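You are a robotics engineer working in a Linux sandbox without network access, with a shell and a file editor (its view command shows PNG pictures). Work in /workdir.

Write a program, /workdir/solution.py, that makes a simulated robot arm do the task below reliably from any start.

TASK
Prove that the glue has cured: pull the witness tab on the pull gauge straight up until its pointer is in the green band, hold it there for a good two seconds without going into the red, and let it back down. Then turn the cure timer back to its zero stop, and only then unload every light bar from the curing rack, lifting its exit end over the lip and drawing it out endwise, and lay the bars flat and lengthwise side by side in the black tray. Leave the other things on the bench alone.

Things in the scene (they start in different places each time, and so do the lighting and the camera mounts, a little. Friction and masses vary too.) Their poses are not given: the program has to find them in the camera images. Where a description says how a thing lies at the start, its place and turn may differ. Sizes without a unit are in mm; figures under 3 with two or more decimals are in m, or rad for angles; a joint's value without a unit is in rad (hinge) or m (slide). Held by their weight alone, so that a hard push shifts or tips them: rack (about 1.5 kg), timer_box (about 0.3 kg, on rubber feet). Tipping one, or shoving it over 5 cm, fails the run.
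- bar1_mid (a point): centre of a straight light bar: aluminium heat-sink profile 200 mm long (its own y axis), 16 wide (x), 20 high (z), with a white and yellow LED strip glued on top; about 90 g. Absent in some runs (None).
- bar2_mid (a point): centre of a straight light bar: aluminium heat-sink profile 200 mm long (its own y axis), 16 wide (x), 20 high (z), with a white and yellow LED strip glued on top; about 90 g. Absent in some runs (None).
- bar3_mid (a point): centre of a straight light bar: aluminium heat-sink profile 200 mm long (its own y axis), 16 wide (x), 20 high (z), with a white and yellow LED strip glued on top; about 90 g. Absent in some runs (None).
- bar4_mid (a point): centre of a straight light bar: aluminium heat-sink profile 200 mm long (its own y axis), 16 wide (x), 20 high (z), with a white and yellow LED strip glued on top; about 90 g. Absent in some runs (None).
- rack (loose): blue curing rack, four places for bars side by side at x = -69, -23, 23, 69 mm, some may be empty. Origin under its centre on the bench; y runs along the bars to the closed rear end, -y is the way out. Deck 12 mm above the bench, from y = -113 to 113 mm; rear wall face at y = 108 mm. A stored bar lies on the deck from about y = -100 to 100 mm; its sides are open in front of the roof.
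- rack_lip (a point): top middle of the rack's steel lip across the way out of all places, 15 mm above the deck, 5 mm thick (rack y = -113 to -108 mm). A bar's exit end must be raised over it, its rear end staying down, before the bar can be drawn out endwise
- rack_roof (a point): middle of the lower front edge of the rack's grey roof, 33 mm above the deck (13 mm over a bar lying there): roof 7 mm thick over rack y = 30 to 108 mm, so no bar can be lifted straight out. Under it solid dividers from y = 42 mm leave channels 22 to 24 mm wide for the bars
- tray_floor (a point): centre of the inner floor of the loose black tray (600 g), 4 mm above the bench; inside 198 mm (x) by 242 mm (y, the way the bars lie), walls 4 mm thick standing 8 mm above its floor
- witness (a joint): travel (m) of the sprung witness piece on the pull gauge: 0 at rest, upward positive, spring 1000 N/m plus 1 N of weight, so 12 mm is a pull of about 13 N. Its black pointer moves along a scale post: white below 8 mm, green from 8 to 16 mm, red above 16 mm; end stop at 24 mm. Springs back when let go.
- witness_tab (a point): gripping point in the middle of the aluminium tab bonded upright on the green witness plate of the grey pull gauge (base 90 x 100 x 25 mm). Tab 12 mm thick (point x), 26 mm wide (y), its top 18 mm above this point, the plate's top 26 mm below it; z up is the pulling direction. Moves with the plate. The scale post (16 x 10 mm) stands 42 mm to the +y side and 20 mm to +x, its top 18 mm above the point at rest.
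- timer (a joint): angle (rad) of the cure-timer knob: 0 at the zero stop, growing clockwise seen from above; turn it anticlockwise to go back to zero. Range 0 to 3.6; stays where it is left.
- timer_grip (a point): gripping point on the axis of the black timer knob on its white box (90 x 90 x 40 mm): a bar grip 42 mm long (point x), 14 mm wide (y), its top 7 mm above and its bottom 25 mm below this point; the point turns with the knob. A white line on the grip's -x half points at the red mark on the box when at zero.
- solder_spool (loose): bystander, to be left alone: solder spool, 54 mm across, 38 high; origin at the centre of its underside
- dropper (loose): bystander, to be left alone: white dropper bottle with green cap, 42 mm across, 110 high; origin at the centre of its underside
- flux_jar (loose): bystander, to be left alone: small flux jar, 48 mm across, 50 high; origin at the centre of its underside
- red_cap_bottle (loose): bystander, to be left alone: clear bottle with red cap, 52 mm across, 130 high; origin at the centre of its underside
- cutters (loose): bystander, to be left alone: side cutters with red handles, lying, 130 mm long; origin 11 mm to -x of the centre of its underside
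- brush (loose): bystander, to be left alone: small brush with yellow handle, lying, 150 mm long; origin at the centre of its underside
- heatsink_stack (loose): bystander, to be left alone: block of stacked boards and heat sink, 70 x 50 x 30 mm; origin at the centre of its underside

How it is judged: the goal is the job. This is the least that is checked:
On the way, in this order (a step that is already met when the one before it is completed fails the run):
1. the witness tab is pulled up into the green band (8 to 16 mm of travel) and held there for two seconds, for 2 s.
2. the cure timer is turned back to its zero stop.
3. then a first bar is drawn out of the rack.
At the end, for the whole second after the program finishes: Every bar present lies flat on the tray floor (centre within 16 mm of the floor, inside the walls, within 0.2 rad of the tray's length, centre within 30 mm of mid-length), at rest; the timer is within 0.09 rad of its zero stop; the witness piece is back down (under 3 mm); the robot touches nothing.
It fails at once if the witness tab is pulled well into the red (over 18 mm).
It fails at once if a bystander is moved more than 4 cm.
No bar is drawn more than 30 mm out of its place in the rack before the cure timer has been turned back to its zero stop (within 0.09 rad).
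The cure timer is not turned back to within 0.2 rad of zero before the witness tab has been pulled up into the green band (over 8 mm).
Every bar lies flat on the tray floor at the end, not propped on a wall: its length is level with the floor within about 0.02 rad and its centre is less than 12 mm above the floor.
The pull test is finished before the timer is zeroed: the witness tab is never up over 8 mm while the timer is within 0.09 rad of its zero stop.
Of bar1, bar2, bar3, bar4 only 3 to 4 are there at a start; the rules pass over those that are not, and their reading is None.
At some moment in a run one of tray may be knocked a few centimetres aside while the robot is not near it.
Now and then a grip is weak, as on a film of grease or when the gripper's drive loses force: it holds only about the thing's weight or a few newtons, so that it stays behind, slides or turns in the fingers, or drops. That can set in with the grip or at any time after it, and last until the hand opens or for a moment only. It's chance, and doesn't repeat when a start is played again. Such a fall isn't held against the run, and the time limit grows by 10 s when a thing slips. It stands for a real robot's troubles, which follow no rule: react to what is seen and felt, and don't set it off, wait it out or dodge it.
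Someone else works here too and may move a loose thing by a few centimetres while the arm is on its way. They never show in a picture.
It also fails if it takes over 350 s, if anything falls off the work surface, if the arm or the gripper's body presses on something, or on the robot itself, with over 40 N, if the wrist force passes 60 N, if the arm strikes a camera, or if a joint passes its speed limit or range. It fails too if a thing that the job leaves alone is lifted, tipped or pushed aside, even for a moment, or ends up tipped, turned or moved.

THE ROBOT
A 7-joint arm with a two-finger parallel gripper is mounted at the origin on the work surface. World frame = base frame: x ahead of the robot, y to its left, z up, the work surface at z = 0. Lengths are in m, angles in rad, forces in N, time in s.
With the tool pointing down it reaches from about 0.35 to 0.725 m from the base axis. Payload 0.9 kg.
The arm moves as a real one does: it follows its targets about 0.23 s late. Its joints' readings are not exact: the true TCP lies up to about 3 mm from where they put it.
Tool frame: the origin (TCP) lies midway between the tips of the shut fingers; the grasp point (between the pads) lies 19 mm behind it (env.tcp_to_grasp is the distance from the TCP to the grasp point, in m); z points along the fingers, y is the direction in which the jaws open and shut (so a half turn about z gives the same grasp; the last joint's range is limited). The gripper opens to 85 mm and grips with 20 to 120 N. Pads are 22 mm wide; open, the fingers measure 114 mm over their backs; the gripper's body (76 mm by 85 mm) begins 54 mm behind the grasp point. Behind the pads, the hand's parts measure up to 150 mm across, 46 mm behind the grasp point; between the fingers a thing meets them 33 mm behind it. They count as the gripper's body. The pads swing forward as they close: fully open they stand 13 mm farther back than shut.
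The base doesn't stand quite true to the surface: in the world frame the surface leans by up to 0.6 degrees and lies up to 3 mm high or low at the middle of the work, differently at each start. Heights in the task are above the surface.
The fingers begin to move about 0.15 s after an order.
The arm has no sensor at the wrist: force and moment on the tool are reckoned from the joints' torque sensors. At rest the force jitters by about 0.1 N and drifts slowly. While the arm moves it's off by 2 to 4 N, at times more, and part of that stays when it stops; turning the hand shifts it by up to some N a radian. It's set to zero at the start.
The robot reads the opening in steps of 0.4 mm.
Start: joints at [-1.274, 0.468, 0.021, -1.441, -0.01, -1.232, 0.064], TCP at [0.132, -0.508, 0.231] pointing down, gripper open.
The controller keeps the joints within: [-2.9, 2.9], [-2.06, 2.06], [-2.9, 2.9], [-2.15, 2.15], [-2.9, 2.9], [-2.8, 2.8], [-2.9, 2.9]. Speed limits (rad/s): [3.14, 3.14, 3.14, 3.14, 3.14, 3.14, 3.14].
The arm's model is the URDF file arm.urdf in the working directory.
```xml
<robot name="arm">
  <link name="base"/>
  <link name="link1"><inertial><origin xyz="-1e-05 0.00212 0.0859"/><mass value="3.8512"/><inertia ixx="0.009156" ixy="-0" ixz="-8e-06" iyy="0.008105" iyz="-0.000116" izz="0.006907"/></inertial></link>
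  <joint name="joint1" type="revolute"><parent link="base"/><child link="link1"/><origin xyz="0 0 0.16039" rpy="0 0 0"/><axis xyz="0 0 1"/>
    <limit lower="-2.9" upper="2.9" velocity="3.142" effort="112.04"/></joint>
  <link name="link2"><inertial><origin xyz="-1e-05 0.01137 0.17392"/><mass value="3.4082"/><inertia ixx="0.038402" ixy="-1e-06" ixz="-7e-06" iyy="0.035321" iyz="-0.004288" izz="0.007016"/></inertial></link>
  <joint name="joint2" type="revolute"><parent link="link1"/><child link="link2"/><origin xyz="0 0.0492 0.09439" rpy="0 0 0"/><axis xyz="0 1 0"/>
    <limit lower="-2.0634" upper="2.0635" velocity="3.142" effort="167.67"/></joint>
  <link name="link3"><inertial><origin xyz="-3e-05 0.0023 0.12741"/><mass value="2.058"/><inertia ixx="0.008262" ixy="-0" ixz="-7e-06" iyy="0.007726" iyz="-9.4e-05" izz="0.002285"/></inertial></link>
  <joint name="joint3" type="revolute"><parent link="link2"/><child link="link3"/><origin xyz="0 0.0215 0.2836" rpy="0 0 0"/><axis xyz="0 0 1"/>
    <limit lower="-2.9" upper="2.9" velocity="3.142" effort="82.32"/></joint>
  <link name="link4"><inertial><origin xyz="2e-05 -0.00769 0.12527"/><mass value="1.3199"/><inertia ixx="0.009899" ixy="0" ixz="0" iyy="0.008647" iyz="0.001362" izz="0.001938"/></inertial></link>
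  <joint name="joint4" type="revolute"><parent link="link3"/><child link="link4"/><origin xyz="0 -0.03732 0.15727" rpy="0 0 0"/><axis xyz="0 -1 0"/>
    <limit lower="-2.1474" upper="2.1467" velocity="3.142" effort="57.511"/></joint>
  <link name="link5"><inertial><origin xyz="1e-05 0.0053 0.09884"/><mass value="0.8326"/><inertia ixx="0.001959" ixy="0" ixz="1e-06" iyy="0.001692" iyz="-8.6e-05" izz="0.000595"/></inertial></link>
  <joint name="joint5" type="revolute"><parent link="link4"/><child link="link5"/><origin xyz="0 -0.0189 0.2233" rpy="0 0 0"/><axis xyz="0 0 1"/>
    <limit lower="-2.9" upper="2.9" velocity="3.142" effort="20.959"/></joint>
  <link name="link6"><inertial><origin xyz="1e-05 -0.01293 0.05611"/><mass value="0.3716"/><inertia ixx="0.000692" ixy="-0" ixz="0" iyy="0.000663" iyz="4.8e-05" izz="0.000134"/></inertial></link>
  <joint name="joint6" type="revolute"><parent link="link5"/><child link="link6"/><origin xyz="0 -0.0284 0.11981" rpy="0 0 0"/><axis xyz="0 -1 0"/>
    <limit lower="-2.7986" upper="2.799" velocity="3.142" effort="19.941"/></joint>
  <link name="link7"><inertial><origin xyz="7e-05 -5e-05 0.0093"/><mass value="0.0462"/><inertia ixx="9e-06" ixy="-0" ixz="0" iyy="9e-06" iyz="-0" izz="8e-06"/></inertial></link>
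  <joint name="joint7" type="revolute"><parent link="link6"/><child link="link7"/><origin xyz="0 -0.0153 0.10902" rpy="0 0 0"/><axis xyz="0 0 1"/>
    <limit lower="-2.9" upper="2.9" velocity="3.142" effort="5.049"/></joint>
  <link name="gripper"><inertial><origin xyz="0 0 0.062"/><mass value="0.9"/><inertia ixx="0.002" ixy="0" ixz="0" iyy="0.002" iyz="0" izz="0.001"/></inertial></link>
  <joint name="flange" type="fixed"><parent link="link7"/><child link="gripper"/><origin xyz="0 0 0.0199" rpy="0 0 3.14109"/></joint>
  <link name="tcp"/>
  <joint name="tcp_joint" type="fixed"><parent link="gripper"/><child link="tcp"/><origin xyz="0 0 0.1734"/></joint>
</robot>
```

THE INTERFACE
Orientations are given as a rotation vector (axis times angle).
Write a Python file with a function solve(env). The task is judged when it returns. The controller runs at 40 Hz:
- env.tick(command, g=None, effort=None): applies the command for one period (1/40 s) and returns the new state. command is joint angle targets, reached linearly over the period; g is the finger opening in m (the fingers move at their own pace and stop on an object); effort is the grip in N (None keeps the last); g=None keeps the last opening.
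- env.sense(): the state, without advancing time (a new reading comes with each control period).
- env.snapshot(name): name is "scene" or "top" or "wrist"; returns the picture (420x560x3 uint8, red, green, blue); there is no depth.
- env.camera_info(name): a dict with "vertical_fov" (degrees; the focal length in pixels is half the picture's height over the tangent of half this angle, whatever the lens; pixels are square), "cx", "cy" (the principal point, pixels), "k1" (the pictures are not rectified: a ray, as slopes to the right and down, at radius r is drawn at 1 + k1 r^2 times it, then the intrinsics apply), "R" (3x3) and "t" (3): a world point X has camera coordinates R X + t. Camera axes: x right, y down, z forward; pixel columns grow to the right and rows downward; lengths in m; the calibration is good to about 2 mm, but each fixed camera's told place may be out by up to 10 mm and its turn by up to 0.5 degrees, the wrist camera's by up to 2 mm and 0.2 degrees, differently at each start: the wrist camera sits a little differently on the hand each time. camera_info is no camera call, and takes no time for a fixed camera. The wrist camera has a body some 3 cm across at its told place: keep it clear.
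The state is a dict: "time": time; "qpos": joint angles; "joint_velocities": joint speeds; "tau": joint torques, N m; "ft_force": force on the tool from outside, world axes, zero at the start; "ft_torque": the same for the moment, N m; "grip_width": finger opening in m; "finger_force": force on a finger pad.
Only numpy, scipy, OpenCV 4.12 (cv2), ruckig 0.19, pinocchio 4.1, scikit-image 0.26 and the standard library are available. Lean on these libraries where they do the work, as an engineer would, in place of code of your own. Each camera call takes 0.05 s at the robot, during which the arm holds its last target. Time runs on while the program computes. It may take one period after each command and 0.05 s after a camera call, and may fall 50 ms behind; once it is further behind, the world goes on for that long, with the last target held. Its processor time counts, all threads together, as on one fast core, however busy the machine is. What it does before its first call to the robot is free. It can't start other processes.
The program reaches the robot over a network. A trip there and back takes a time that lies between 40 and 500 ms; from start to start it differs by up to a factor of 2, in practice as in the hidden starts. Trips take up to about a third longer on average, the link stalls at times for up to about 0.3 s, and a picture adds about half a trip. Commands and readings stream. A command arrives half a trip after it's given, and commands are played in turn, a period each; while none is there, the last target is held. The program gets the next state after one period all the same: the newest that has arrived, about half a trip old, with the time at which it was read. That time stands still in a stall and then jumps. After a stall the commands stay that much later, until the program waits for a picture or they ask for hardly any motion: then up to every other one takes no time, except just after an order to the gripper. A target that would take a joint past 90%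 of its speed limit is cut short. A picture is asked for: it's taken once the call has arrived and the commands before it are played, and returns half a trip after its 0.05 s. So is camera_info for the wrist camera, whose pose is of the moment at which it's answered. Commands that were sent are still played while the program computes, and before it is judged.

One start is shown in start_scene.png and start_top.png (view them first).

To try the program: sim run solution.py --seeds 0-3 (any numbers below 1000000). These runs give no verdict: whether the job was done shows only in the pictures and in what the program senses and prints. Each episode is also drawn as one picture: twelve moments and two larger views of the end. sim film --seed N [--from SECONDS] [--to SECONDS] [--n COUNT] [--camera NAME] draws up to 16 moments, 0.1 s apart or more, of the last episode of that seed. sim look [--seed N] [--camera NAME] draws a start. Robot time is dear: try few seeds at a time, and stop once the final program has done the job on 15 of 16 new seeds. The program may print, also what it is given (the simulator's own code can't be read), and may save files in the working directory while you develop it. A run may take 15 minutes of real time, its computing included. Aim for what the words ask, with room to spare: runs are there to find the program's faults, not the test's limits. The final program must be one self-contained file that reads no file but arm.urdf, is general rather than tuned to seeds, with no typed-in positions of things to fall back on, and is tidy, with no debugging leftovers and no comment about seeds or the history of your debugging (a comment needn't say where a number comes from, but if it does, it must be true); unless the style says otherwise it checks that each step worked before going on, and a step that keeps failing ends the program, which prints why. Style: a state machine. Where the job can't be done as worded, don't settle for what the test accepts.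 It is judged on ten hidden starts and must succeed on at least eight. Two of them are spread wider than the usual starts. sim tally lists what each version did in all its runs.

View /workdir/start_scene.png

View /workdir/start_top.png

```bash
cd /workdir; ls -la; sim --help; sim run --help; sim look --help; sim film --help; nproc; python --version
```

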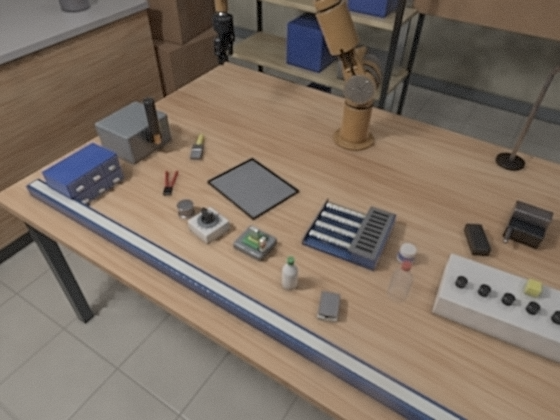

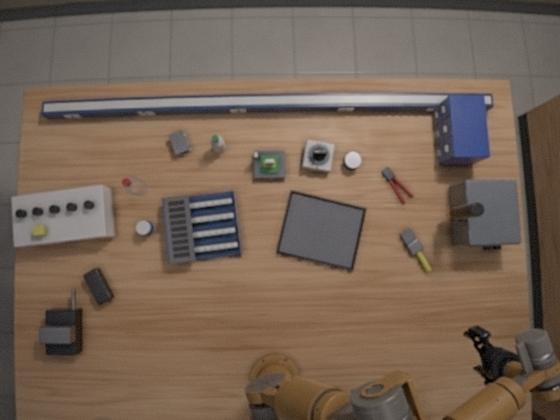

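```text
total 652
drwxr-xr-x  3 agent agent   4096 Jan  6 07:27 .
drwxr-xr-x 23 root  root    4096 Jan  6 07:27 ..
-rw-r--r--  1 agent agent   3454 Jan  1  1970 arm.urdf
drwxr-xr-x  2 agent agent   4096 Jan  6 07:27 pics
-rw-r--r--  1 agent agent 342035 Jan  1  1970 start_scene.png
-rw-r--r--  1 agent agent 305558 Jan  1  1970 start_top.png
usage: sim [-h] {run,look,film,tally} ...

positional arguments:
  {run,look,film,tally}

options:
  -h, --help            show this help message and exit
usage: sim run [-h] [--seeds SEEDS] [--film] program

positional arguments:
  program

options:
  -h, --help     show this help message and exit
  --seeds SEEDS
  --film
usage: sim look [-h] [--seed SEED] [--camera CAMERA]

options:
  -h, --help       show this help message and exit
  --seed SEED
  --camera CAMERA
usage: sim film [-h] [--seed SEED] [--from START] [--to STOP] [--n N]
                [--camera CAMERA]

options:
  -h, --help       show this help message and exit
  --seed SEED
  --from START
  --to STOP
  --n N
  --camera CAMERA
4
Python 3.13.15
```

```bash
cd /workdir; cat arm.urdf | head -5; for s in 0 1 2 3 4 5; do sim look --seed $s --camera top; done; sim look --seed 0 --camera wrist; sim look --seed 0; ls -la pics; sim tally; python -c "import cv2,pinocchio,ruckig,matplotlib"
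```

```text
<robot name="arm">
  <link name="base"/>
  <link name="link1"><inertial><origin xyz="-1e-05 0.00212 0.0859"/><mass value="3.8512"/><inertia ixx="0.009156" ixy="-0" ixz="-8e-06" iyy="0.008105" iyz="-0.000116" izz="0.006907"/></inertial></link>
  <joint name="joint1" type="revolute"><parent link="base"/><child link="link1"/><origin xyz="0 0 0.16039" rpy="0 0 0"/><axis xyz="0 0 1"/>
    <limit lower="-2.9" upper="2.9" velocity="3.142" effort="112.04"/></joint>
picture: /workdir/pics/look_1.png
picture: /workdir/pics/look_2.png
picture: /workdir/pics/look_3.png
picture: /workdir/pics/look_4.png
picture: /workdir/pics/look_5.png
picture: /workdir/pics/look_6.png
picture: /workdir/pics/look_7.png
picture: /workdir/pics/look_8.png
total 2412
drwxr-xr-x 2 agent agent   4096 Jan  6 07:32 .
drwxr-xr-x 3 agent agent   4096 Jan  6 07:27 ..
-rw-r--r-- 1 agent agent 303832 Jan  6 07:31 look_1.png
-rw-r--r-- 1 agent agent 304876 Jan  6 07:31 look_2.png
-rw-r--r-- 1 agent agent 304220 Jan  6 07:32 look_3.png
-rw-r--r-- 1 agent agent 306494 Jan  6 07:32 look_4.png
-rw-r--r-- 1 agent agent 303121 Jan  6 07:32 look_5.png
-rw-r--r-- 1 agent agent 303275 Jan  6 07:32 look_6.png
-rw-r--r-- 1 agent agent 273352 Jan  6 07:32 look_7.png
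-rw-r--r-- 1 agent agent 341873 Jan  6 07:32 look_8.png
no runs yet
Traceback (most recent call last):
  File "<string>", line 1, in <module>
    import cv2,pinocchio,ruckig,matplotlib
ModuleNotFoundError: No module named 'matplotlib'
```

```bash
cd /workdir; python -c "
import cv2,numpy as np
im=[cv2.imread(f'pics/look_{i}.png') for i in range(1,7)]
print(im[0].shape)
cv2.imwrite('m.png',np.vstack([np.hstack(im[:3]),np.hstack(im[3:])]))"
```

View /workdir/m.png

View /workdir/pics/look_7.png

```text
(420, 560, 3)
```

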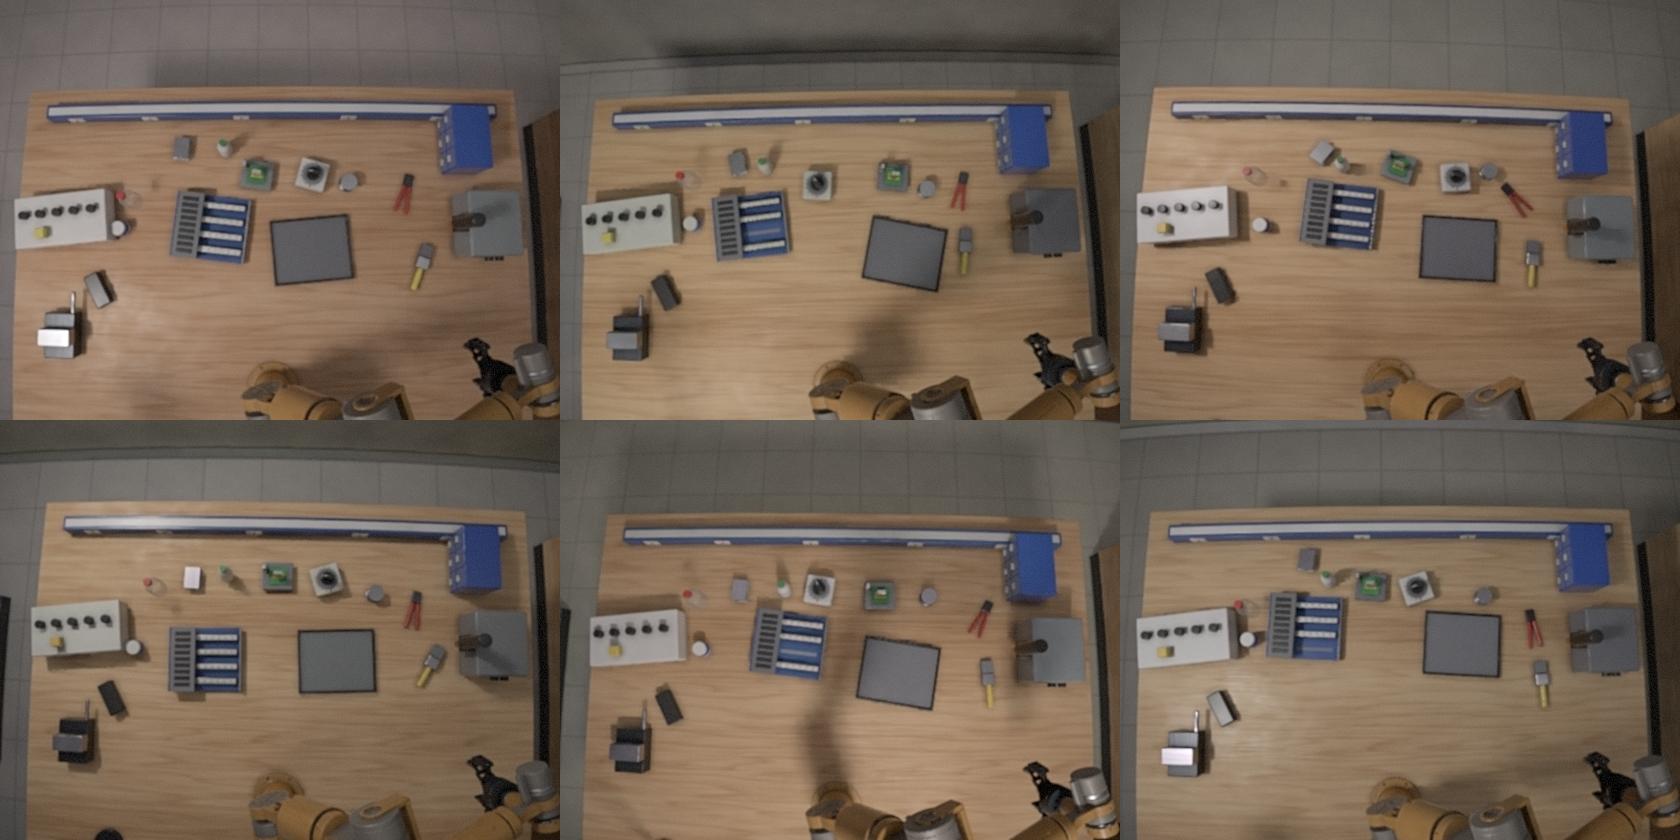

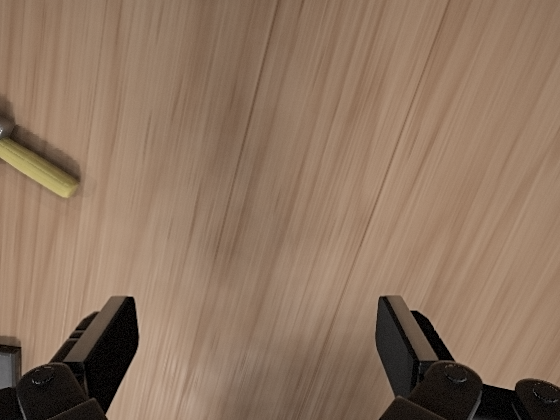

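```bash
cd /workdir; mkdir -p d; cat > e0.py <<'E'
import numpy as np, cv2, pinocchio as pin, os
def solve(env):
    np.set_printoptions(precision=4,suppress=True)
    m=pin.buildModelFromUrdf('arm.urdf'); d=m.createData()
    s=env.sense(); print(s, env.tcp_to_grasp, os.getcwd())
    pin.framesForwardKinematics(m,d,np.array(s['qpos'])); T=d.oMf[m.getFrameId('tcp')]; print(T)
    for n in ('scene','top','wrist'):
        c=env.camera_info(n); print(n,c); R=np.array(c['R']);t=np.array(c['t']); print('pos',-R.T@t)
    print('cam in tool',T.rotation.T@(-R.T@t-T.translation)); print(T.rotation.T@R.T)
    print(env.sense()['time'])
E
sim run e0.py --seeds 0
```

```text
seed 0: ran (1.46 s)
  peaks (forces smoothed over 0.04 s; joint_speed as a share of its limit): {'wrist_N': 0.05, 'joint_speed': 0.0}
  printed:
    {'time': 0.0, 'qpos': array([-1.2736,  0.469 ,  0.0206, -1.442 , -0.0097, -1.232 ,  0.0644]), 'joint_velocities': array([-0.0007, -0.0008, -0.0007,  0.0051,  0.0004,  0.0001,  0.0001]), 'tau': array([ -0.0563, -21.3056,  -0.8996,  10.5628,  -0.4892,   0.0063,
             0.0078]), 'ft_force': array([0., 0., 0.]), 'ft_torque': array([-0.0014, -0.0009, -0.0022]), 'finger_force': 0.0, 'grip_width': 0.0852} 0.0187 /workdir
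      R =
        0.252101    -0.967701 -0.000269474
         -0.9677    -0.252101   0.00136832
     -0.00139206 -8.41843e-05    -0.999999
      p =  0.132326 -0.507727  0.230719
    
    scene {'vertical_fov': 52.27829896254422, 'cx': 278.8040146881428, 'cy': 208.82488083811825, 'k1': 0.020830351302064808, 'R': array([[-0.5274,  0.8494,  0.0158],
           [ 0.5823,  0.375 , -0.7213],
           [-0.6186, -0.3713, -0.6925]]), 't': array([ 0.2764, -0.2618,  1.7212])}
    pos [1.363  0.5024 0.9986]
    top {'vertical_fov': 58.127751294267064, 'cx': 276.09503533906945, 'cy': 208.3693040344345, 'k1': -0.08677170006957037, 'R': array([[-0.0102, -0.9999, -0.0039],
           [-0.9935,  0.0106, -0.1136],
           [ 0.1136,  0.0027, -0.9935]]), 't': array([-0.0064,  0.5613,  1.1559])}
    pos [ 0.4262 -0.0155  1.2122]
    wrist {'vertical_fov': 53.79250941076239, 'cx': 273.3454178828825, 'cy': 212.75397331845843, 'k1': 0.007345322967061809, 'R': array([[-0.9675, -0.2527, -0.0011],
           [-0.2399,  0.9173,  0.3177],
           [-0.0793,  0.3077, -0.9482]]), 't': array([-0.0065,  0.457 ,  0.547 ])}
    pos [ 0.1467 -0.5891  0.3734]
    cam in tool [ 0.0822  0.0066 -0.1428]
    [[ 0.0006 -0.9486 -0.3164]
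     [ 1.      0.0009 -0.0007]
     [ 0.001  -0.3164  0.9486]]
    0.0833
1 run
```

```bash
cd /workdir; cat > e1.py <<'E'
import numpy as np, pickle, glob
def solve(env):
    n=len(glob.glob('d/top_*.pkl'))
    pickle.dump({k:(env.snapshot(k),env.camera_info(k)) for k in ('top','scene','wrist')},open(f'd/top_{np.random.default_rng().integers(1e9)}.pkl','wb'))
    print(env.sense()['time'])
E
time sim run e1.py --seeds 0-11; ls -lt d
```

```text
seed 0: ran (2.38 s)
  peaks (forces smoothed over 0.04 s; joint_speed as a share of its limit): {'wrist_N': 0.05, 'joint_speed': 0.0}
  printed:
    0.9833
seed 1: ran (2.09 s)
  peaks (forces smoothed over 0.04 s; joint_speed as a share of its limit): {'wrist_N': 0.06, 'joint_speed': 0.0}
  printed:
    0.7417
seed 2: ran (2.38 s)
  peaks (forces smoothed over 0.04 s; joint_speed as a share of its limit): {'wrist_N': 0.1, 'joint_speed': 0.0}
  printed:
    0.9917
seed 3: ran (2.5 s)
  peaks (forces smoothed over 0.04 s; joint_speed as a share of its limit): {'wrist_N': 0.06, 'joint_speed': 0.0}
  printed:
    1.1167
seed 4: ran (2.03 s)
  peaks (forces smoothed over 0.04 s; joint_speed as a share of its limit): {'wrist_N': 0.05, 'joint_speed': 0.0}
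  printed:
    0.675
seed 5: ran (2.16 s)
  peaks (forces smoothed over 0.04 s; joint_speed as a share of its limit): {'wrist_N': 0.02, 'joint_speed': 0.0}
  printed:
    0.8083
seed 6: ran (2.07 s)
  peaks (forces smoothed over 0.04 s; joint_speed as a share of its limit): {'wrist_N': 0.06, 'joint_speed': 0.0}
  printed:
    0.7167
seed 7: ran (1.99 s)
  peaks (forces smoothed over 0.04 s; joint_speed as a share of its limit): {'wrist_N': 0.03, 'joint_speed': 0.0}
  printed:
    0.65
seed 8: ran (2.04 s)
  peaks (forces smoothed over 0.04 s; joint_speed as a share of its limit): {'wrist_N': 0.05, 'joint_speed': 0.0}
  printed:
    0.6833
seed 9: ran (1.96 s)
  peaks (forces smoothed over 0.04 s; joint_speed as a share of its limit): {'wrist_N': 0.06, 'joint_speed': 0.0}
  printed:
    0.6167
seed 10: ran (2.43 s)
  peaks (forces smoothed over 0.04 s; joint_speed as a share of its limit): {'wrist_N': 0.02, 'joint_speed': 0.0}
  printed:
    1.05
seed 11: ran (2.39 s)
  peaks (forces smoothed over 0.04 s; joint_speed as a share of its limit): {'wrist_N': 0.12, 'joint_speed': 0.0}
  printed:
    1.0
12 run
total 24864
-rw-r--r-- 1 agent agent 2117786 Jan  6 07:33 top_804458417.pkl
-rw-r--r-- 1 agent agent 2117786 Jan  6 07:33 top_154619882.pkl
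-rw-r--r-- 1 agent agent 2117786 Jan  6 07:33 top_114898095.pkl
-rw-r--r-- 1 agent agent 2117786 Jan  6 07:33 top_392305528.pkl
-rw-r--r-- 1 agent agent 2117786 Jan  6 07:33 top_399572482.pkl
-rw-r--r-- 1 agent agent 2117786 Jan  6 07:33 top_403364767.pkl
-rw-r--r-- 1 agent agent 2117786 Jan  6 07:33 top_361948694.pkl
-rw-r--r-- 1 agent agent 2117786 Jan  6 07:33 top_298543686.pkl
-rw-r--r-- 1 agent agent 2117786 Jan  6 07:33 top_152037677.pkl
-rw-r--r-- 1 agent agent 2117786 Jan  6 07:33 top_68190855.pkl
-rw-r--r-- 1 agent agent 2117786 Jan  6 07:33 top_639707162.pkl
-rw-r--r-- 1 agent agent 2117786 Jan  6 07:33 top_99687872.pkl

real	0m32.639s
user	0m0.080s
sys	0m0.008s
```

```bash
cd /workdir; i=0; for f in $(ls -tr --time-style=full-iso d/top_*.pkl); do mv $f d/s$i.pkl; i=$((i+1)); done
cat > p_view.py <<'E'
import numpy as np
import cv2
class View:
    """One picture with its calibration."""

    def __init__(self, image, info):
        self.image = image
        self.R, self.t = np.array(info["R"]), np.array(info["t"])
        self.f = image.shape[0] / 2 / np.tan(np.radians(info["vertical_fov"]) / 2)
        self.c, self.k1 = np.array([info["cx"], info["cy"]]), info["k1"]
        self.eye = -self.R.T @ self.t

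    def project(self, points):
        cam = points @ self.R.T + self.t
        slope = cam[..., :2] / np.maximum(cam[..., 2:], 1e-3)
        r2 = np.minimum((slope ** 2).sum(-1, keepdims=True), 2.0)
        return self.c + self.f * slope * (1 + self.k1 * r2)
    def plan(self,x0,x1,y0,y1,z,res):
        X,Y=np.meshgrid(np.arange(x1,x0,-res),np.arange(y1,y0,-res),indexing='ij')
        uv=self.project(np.stack([X,Y,np.full_like(X,z)],-1)).astype(np.float32)
        return cv2.remap(self.image,uv[...,0],uv[...,1],cv2.INTER_CUBIC)
E
python -c "
from p_view import *
import pickle
o=[]
for i in range(12):
    d=pickle.load(open(f'd/s{i}.pkl','rb')); v=View(*d['top']); o.append(v.plan(.2,.8,-.5,.5,.02,.0016)[...,::-1])
cv2.imwrite('m.png',np.vstack([np.hstack(o[i:i+3]) for i in range(0,12,3)]))"
```

View /workdir/m.png

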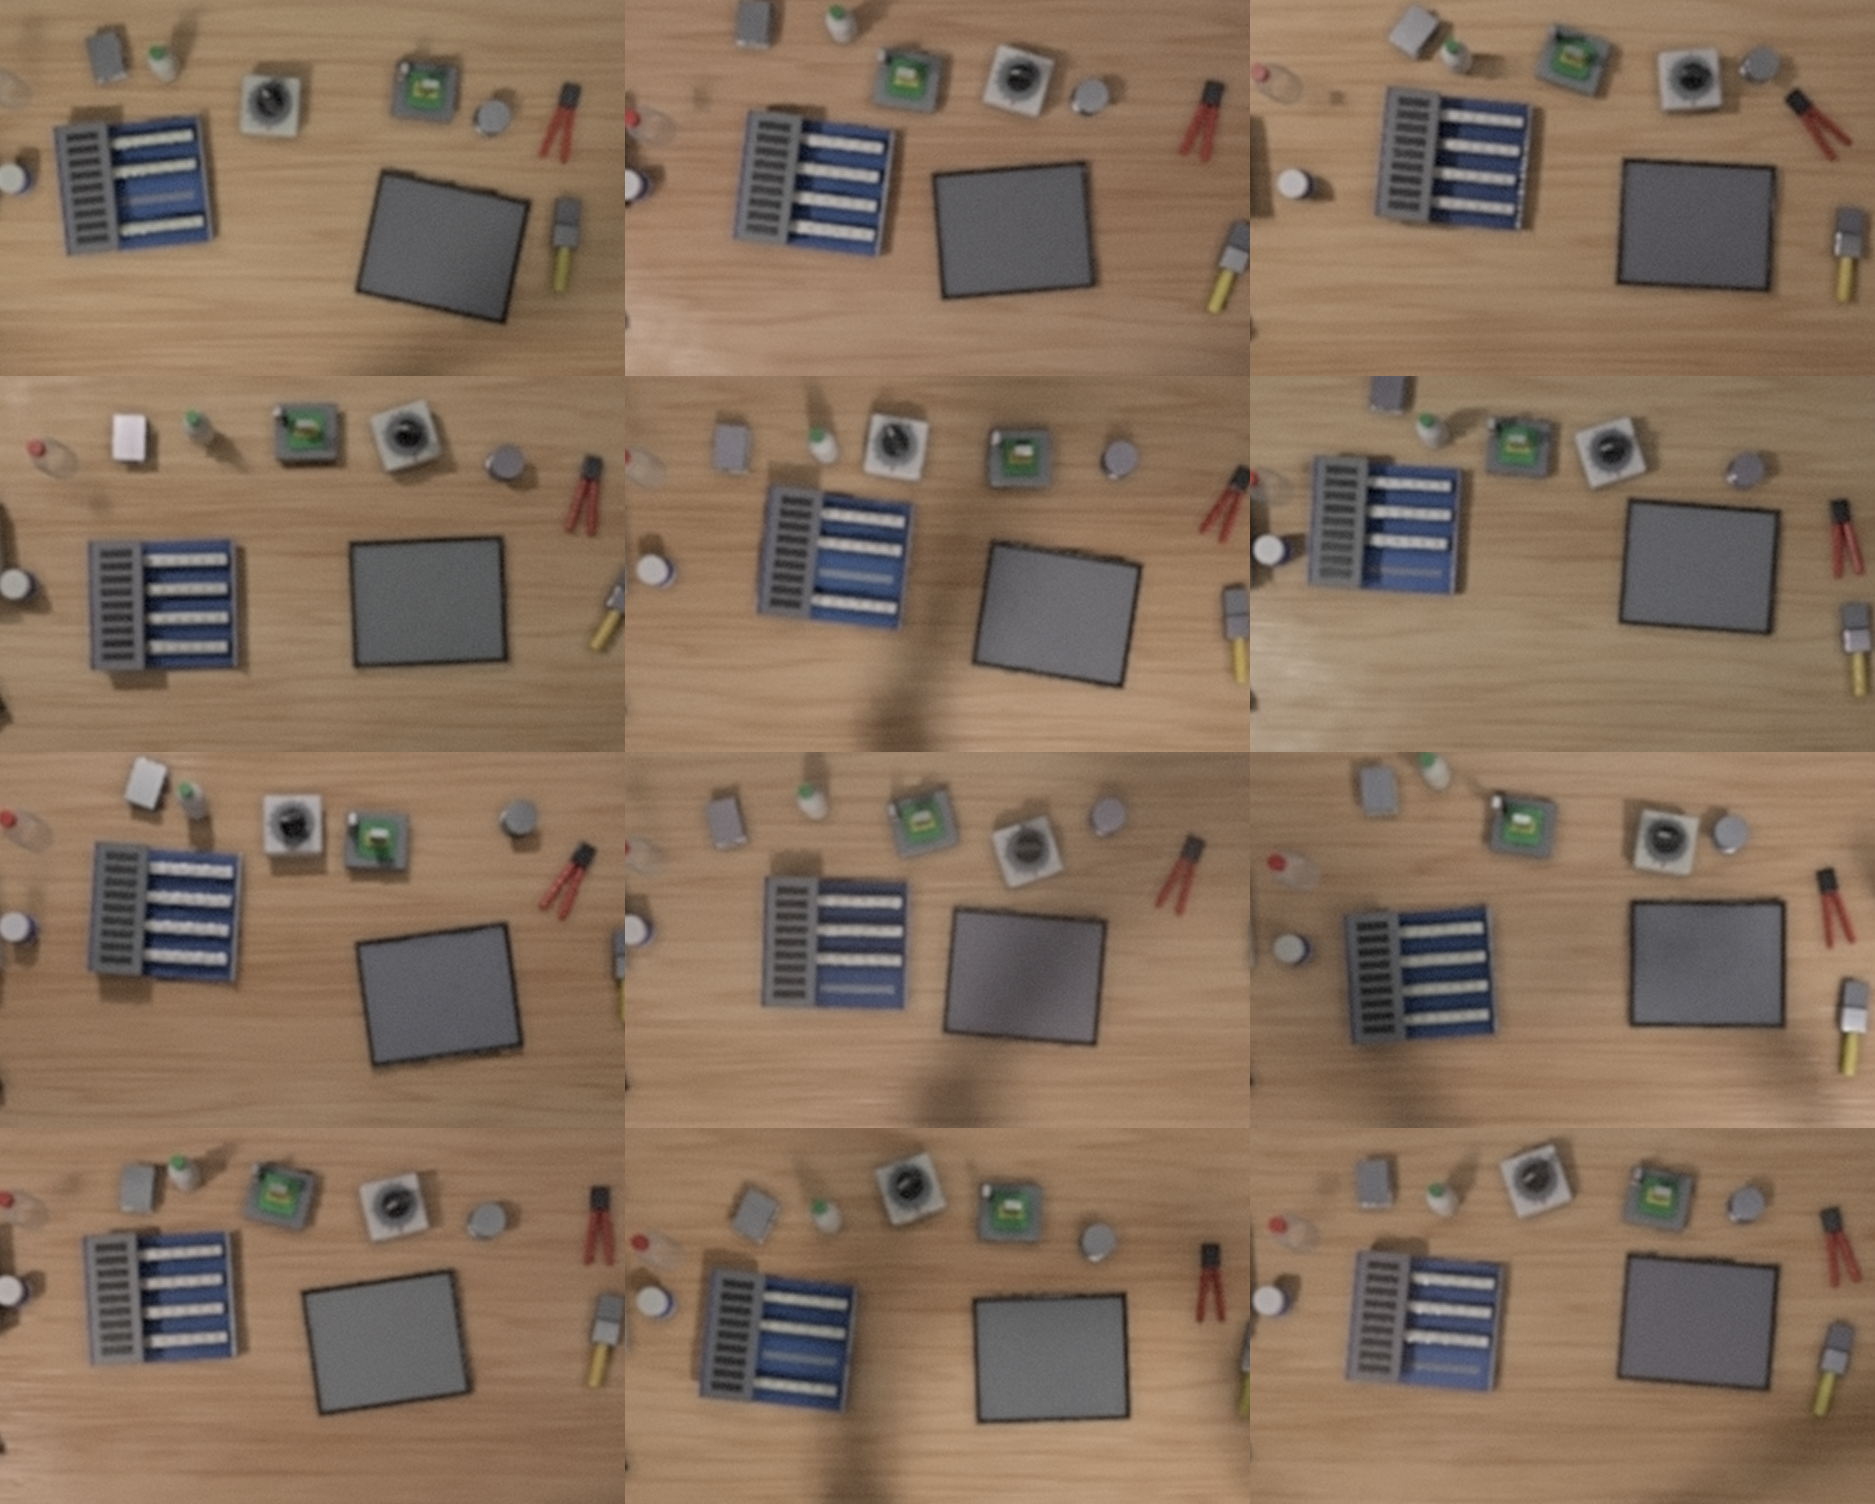

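```bash
cd /workdir; cat > p0.py <<'E'
import cv2
import numpy as np
import pinocchio as pin
from ruckig import InputParameter, Ruckig, Trajectory
from scipy.optimize import least_squares
from scipy.spatial.transform import Rotation

cv2.setNumThreads(1)

DT = 1 / 40
MM = 1e-3
UP = np.array([0.0, 0.0, 1.0])


class StepFailed(Exception):
    """A step did not have its effect; it may be tried again."""


# ---------------------------------------------------------------- geometry

def pose(x=0.0, y=0.0, z=0.0, yaw=0.0, roll=0.0, pitch=0.0):
    T = np.eye(4)
    T[:3, :3] = Rotation.from_euler("ZXY", [yaw, roll, pitch]).as_matrix()
    T[:3, 3] = x, y, z
    return T


def apply(T, points):
    return np.asarray(points) @ T[:3, :3].T + T[:3, 3]


def shifted(T, offset):
    T = T.copy()
    T[:3, 3] += offset
    return T


def yaw_of(T):
    return np.arctan2(T[1, 0], T[0, 0])


def wrap(angle, period=2 * np.pi):
    return (angle + period / 2) % period - period / 2


def hand(point, yaw):
    """Tool pose pointing down, its x axis (the camera's side) at the given yaw."""
    return pose(*point, yaw=yaw, roll=np.pi)


def blend(A, B, s):
    turn = Rotation.from_matrix(A[:3, :3].T @ B[:3, :3]).as_rotvec()
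    T = shifted(A, s * (B[:3, 3] - A[:3, 3]))
    T[:3, :3] = A[:3, :3] @ Rotation.from_rotvec(s * turn).as_matrix()
    return T


def profile(duration):
    """Jerk-limited progress from 0 to 1, one value per control period."""
    duration = max(duration, 0.2)
    ramp = min(0.35, duration / 2)
    goal, path = InputParameter(1), Trajectory(1)
    goal.target_position = [1.0]
    goal.max_velocity = [1 / duration]
    goal.max_acceleration = [1.5 / duration / ramp]
    goal.max_jerk = [6 / duration / ramp ** 2]
    Ruckig(1).calculate(goal, path)
    count = int(np.ceil(path.duration / DT))
    return [path.at_time(path.duration * (i + 1) / count)[0][0] for i in range(count)]


# ---------------------------------------------------------------- pictures

class View:
    """One picture with its calibration."""

    def __init__(self, image, info):
        self.image = np.asarray(image)
        self.R, self.t = np.array(info["R"]), np.array(info["t"])
        self.f = self.image.shape[0] / 2 / np.tan(np.radians(info["vertical_fov"]) / 2)
        self.c, self.k1 = np.array([info["cx"], info["cy"]]), info["k1"]
        self.eye = -self.R.T @ self.t

    def project(self, points):
        cam = points @ self.R.T + self.t
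        slope = cam[..., :2] / np.maximum(cam[..., 2:], 1e-3)
        r2 = np.minimum((slope ** 2).sum(-1, keepdims=True), 2.0)
        return self.c + self.f * slope * (1 + self.k1 * r2)

    def sample(self, pixels):
        """Colours at a 2D array of pixel positions; NaN outside the picture."""
        return cv2.remap(self.image.astype(np.float32), pixels.astype(np.float32), None,
                         cv2.INTER_LINEAR, borderValue=(np.nan,) * 3)

    def plan(self, frame, xs, ys):
        """The picture rectified onto the xy plane of a frame: rows ys, columns xs."""
        x, y = np.meshgrid(xs, ys)
        return self.sample(self.project(apply(frame, np.dstack([x, y, 0 * x]))))


def features(rgb):
    """Brightness, warmth and greenness: fairly steady under changes of lighting."""
    r, g, b = np.moveaxis(np.log(np.asarray(rgb, np.float32) + 12), -1, 0)
    return np.stack([0.5 * (r + g + b) / 3, r - b, 1.5 * (g - (r + b) / 2)], -1)


WOOD, GREY, BLACK, WHITE = (160, 122, 88), (95, 95, 97), (30, 30, 30), (175, 172, 165)
BLUE, GREEN = (35, 60, 110), (50, 110, 50)

# Rough looks from above: height, symmetry angle, coloured rectangles (x0, x1, y0, y1) in mm.
LOOKS = {
    "rack": (30, 2 * np.pi, [(BLUE, -100, 100, -113, 116), (GREY, -100, 100, 30, 112),
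                             ((65, 65, 65), -88, 88, 48, 95)]
             + [((125, 135, 145), x - 8, x + 8, -100, 30) for x in (-69, -23, 23, 69)]),
    "tray": (8, np.pi, [(BLACK, -103, 103, -125, 125), (GREY, -97, 97, -119, 119)]),
    "gauge": (30, np.pi, [(GREY, -45, 45, -50, 50), (GREEN, -28, 28, -28, 28),
                          ((130, 140, 90), -8, 8, -14, 14)]),
    "timer": (40, np.pi / 2, [(WHITE, -45, 45, -45, 45), (GREY, -29, 29, -29, 29),
                              (BLACK, -18, 18, -18, 18)]),
}


def search(view, name, centre, reach, res=4 * MM):
    """Best match of a thing's rough looks around a place: (pose on the bench, score)."""
    height, period, patches = LOOKS[name]
    half = int(np.ceil((max(np.hypot(p[2], p[4]) for p in patches) + 10) * MM / res))
    xs, ys = (c + res * np.arange(-int(r / res) - half, int(r / res) + half + 1)
              for c, r in zip(centre, reach))
    plan = view.plan(pose(z=height * MM), xs, ys)
    plan = features(np.where(np.isnan(plan), np.float32(WOOD), plan))
    drawing = np.full((4 * half + 1, 4 * half + 1, 3), WOOD, np.float32)
    for colour, *box in patches:
        x0, x1, y0, y1 = (int(round(2 * (v * MM / res + half))) for v in box)
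        drawing[y0:y1 + 1, x0:x1 + 1] = colour
    drawing = features(cv2.GaussianBlur(drawing, (0, 0), 1.5))
    best = (None, -1.0)
    for yaw in np.arange(-period / 2, period / 2, np.radians(5)):
        M = cv2.getRotationMatrix2D((2 * half, 2 * half), -np.degrees(yaw), 0.5)
        M[:, 2] -= half
        template = cv2.warpAffine(drawing, M, (2 * half + 1,) * 2, borderMode=cv2.BORDER_REPLICATE)
        _, score, _, (col, row) = cv2.minMaxLoc(cv2.matchTemplate(plan, template, cv2.TM_CCOEFF_NORMED))
        if score > best[1]:
            best = pose(xs[col + half], ys[row + half], 0, yaw), score
    return best

E
cat > p2.py <<'E'

# ---------------------------------------------------------------- the arm

class Arm:
    """Streams smooth joint targets and keeps the newest state."""

    def __init__(self, env):
        self.env = env
        self.model = pin.buildModelFromUrdf("arm.urdf")
        self.data = self.model.createData()
        self.tcp = self.model.getFrameId("tcp")
        self.state = env.sense()
        self.q = np.array(self.state["qpos"])
        self.opening, self.effort = 0.085, 40.0

    def fk(self, q):
        pin.framesForwardKinematics(self.model, self.data, np.asarray(q))
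        return self.data.oMf[self.tcp].homogeneous.copy()

    @property
    def target(self):
        return self.fk(self.q)

    @property
    def actual(self):
        return self.fk(self.state["qpos"])

    def ik(self, T, q):
        """Joint angles near q; joint 3 is left alone, which keeps the elbow up."""
        q, free = q.copy(), [0, 1, 3, 4, 5, 6]
        for _ in range(100):
            now = self.fk(q)
            error = np.r_[T[:3, 3] - now[:3, 3], pin.log3(T[:3, :3] @ now[:3, :3].T)]
            if np.abs(error).max() < 1e-6:
                break
            J = pin.computeFrameJacobian(self.model, self.data, q, self.tcp, pin.LOCAL_WORLD_ALIGNED)[:, free]
            step = np.linalg.solve(J.T @ J + 1e-6 * np.eye(6), J.T @ error)
            q[free] += step * min(1.0, 0.3 / np.abs(step).max())
        if np.abs(error).max() > 1e-4 or (np.abs(q) > self.model.upperPositionLimit - 0.03).any():
            raise StepFailed(f"the place {np.round(T[:3, 3], 3)} is out of reach")
        return q

    def posture(self, T):
        """Elbow-up joint angles for a tool pose that points roughly down."""
        bearing = np.arctan2(T[1, 3], T[0, 3])
        return self.ik(T, np.array([bearing, 0.5, self.q[2], -1.4, 0, -1.2, wrap(bearing - yaw_of(T))]))

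    def tick(self, q=None):
        if q is not None:
            self.q = q
        self.state = self.env.tick(self.q, self.opening, self.effort)

    def wait(self, seconds):
        """Holds still; returns the states read meanwhile."""
        states = []
        for _ in range(int(round(seconds / DT))):
            self.tick()
            states.append(self.state)
        return states

    def settle(self):
        """Holds still until the readings show that the arm has come to rest."""
        calm, stamp = 0, None
        for _ in range(120):
            self.tick()
            if self.state["time"] != stamp:
                stamp = self.state["time"]
                still = np.abs(self.state["joint_velocities"]).max() < 0.012
                calm = calm + 1 if still and np.abs(self.state["qpos"] - self.q).max() < 0.003 else 0
            if calm >= 3:
                return

    def swing(self, T):
        """Free move in joint space."""
        start, goal = self.q, self.posture(T)
        speeds = np.array([1.0, 0.8, 1.0, 1.0, 1.2, 1.2, 1.9])
        for s in profile((np.abs(goal - start) / speeds).max()):
            self.tick(start + s * (goal - start))

    def look(self, camera="wrist"):
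        image=self.env.snapshot(camera); info=self.env.camera_info(camera)
        v=View(image, info); v.info=info
        return v

    def line(self, T, speed=0.2):
        A=self.target
        for s in profile(np.linalg.norm(T[:3,3]-A[:3,3])/speed):
            self.tick(self.ik(blend(A,T,s),self.q))
E
cat > t.py <<'E'
exec(open('p0.py').read())
import pickle,time
for i in range(12):
    v=View(*pickle.load(open(f'd/s{i}.pkl','rb'))['top']); t=time.time()
    print(i,[(n,np.round([*T[:2,3],yaw_of(T),s],2).tolist()) for n in LOOKS for T,s in [search(v,n,(.5,0),(.28,.5))]],round(time.time()-t,2))
E
python t.py
```

```text
0 [('rack', [0.5, 0.28, 0.09, 0.92]), ('tray', [0.41, -0.21, -0.17, 0.91]), ('gauge', [0.66, -0.18, -0.09, 0.86]), ('timer', [0.63, 0.07, -0.09, 0.89])] 2.97
1 [('rack', [0.5, 0.2, -0.09, 0.9]), ('tray', [0.43, -0.12, 0.09, 0.95]), ('gauge', [0.68, 0.05, -0.17, 0.85]), ('timer', [0.67, -0.13, -0.26, 0.91])] 3.11
2 [('rack', [0.54, 0.17, -0.09, 0.89]), ('tray', [0.44, -0.22, -0.09, 0.94]), ('gauge', [0.7, -0.02, -0.35, 0.84]), ('timer', [0.67, -0.2, 0.09, 0.9])] 2.93
3 [('rack', [0.44, 0.24, -0.0, 0.91]), ('tray', [0.44, -0.19, -0.0, 0.93]), ('gauge', [0.71, 0.01, -0.0, 0.81]), ('timer', [0.7, -0.15, 0.35, 0.86])] 3.19
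4 [('rack', [0.51, 0.16, -0.09, 0.91]), ('tray', [0.42, -0.19, -0.17, 0.91]), ('gauge', [0.67, -0.13, -0.0, 0.85]), ('timer', [0.68, 0.06, -0.17, 0.91])] 3.15
5 [('rack', [0.56, 0.28, -0.09, 0.9]), ('tray', [0.5, -0.22, -0.09, 0.86]), ('gauge', [0.69, 0.07, -0.09, 0.87]), ('timer', [0.68, -0.08, 0.35, 0.9])] 3.18
6 [('rack', [0.54, 0.24, -0.09, 0.91]), ('tray', [0.41, -0.2, 0.17, 0.95]), ('gauge', [0.66, -0.1, -0.09, 0.83]), ('timer', [0.68, 0.03, 0.0, 0.9])] 3.12
7 [('rack', [0.49, 0.16, -0.0, 0.89]), ('tray', [0.44, -0.14, -0.09, 0.91]), ('gauge', [0.69, 0.02, 0.26, 0.89]), ('timer', [0.64, -0.14, 0.35, 0.91])] 2.99
8 [('rack', [0.44, 0.22, 0.09, 0.92]), ('tray', [0.46, -0.23, -0.0, 0.93]), ('gauge', [0.68, 0.06, -0.09, 0.88]), ('timer', [0.66, -0.16, -0.17, 0.88])] 3.12
9 [('rack', [0.53, 0.24, 0.09, 0.9]), ('tray', [0.46, -0.12, 0.17, 0.94]), ('gauge', [0.69, 0.05, -0.26, 0.88]), ('timer', [0.67, -0.13, 0.26, 0.92])] 2.95
10 [('rack', [0.46, 0.26, -0.09, 0.93]), ('tray', [0.43, -0.18, -0.0, 0.91]), ('gauge', [0.66, -0.12, -0.09, 0.88]), ('timer', [0.7, 0.04, 0.35, 0.93])] 3.11
11 [('rack', [0.49, 0.22, -0.09, 0.93]), ('tray', [0.49, -0.22, -0.09, 0.92]), ('gauge', [0.69, -0.15, -0.17, 0.88]), ('timer', [0.71, 0.04, 0.35, 0.9])] 3.02
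```

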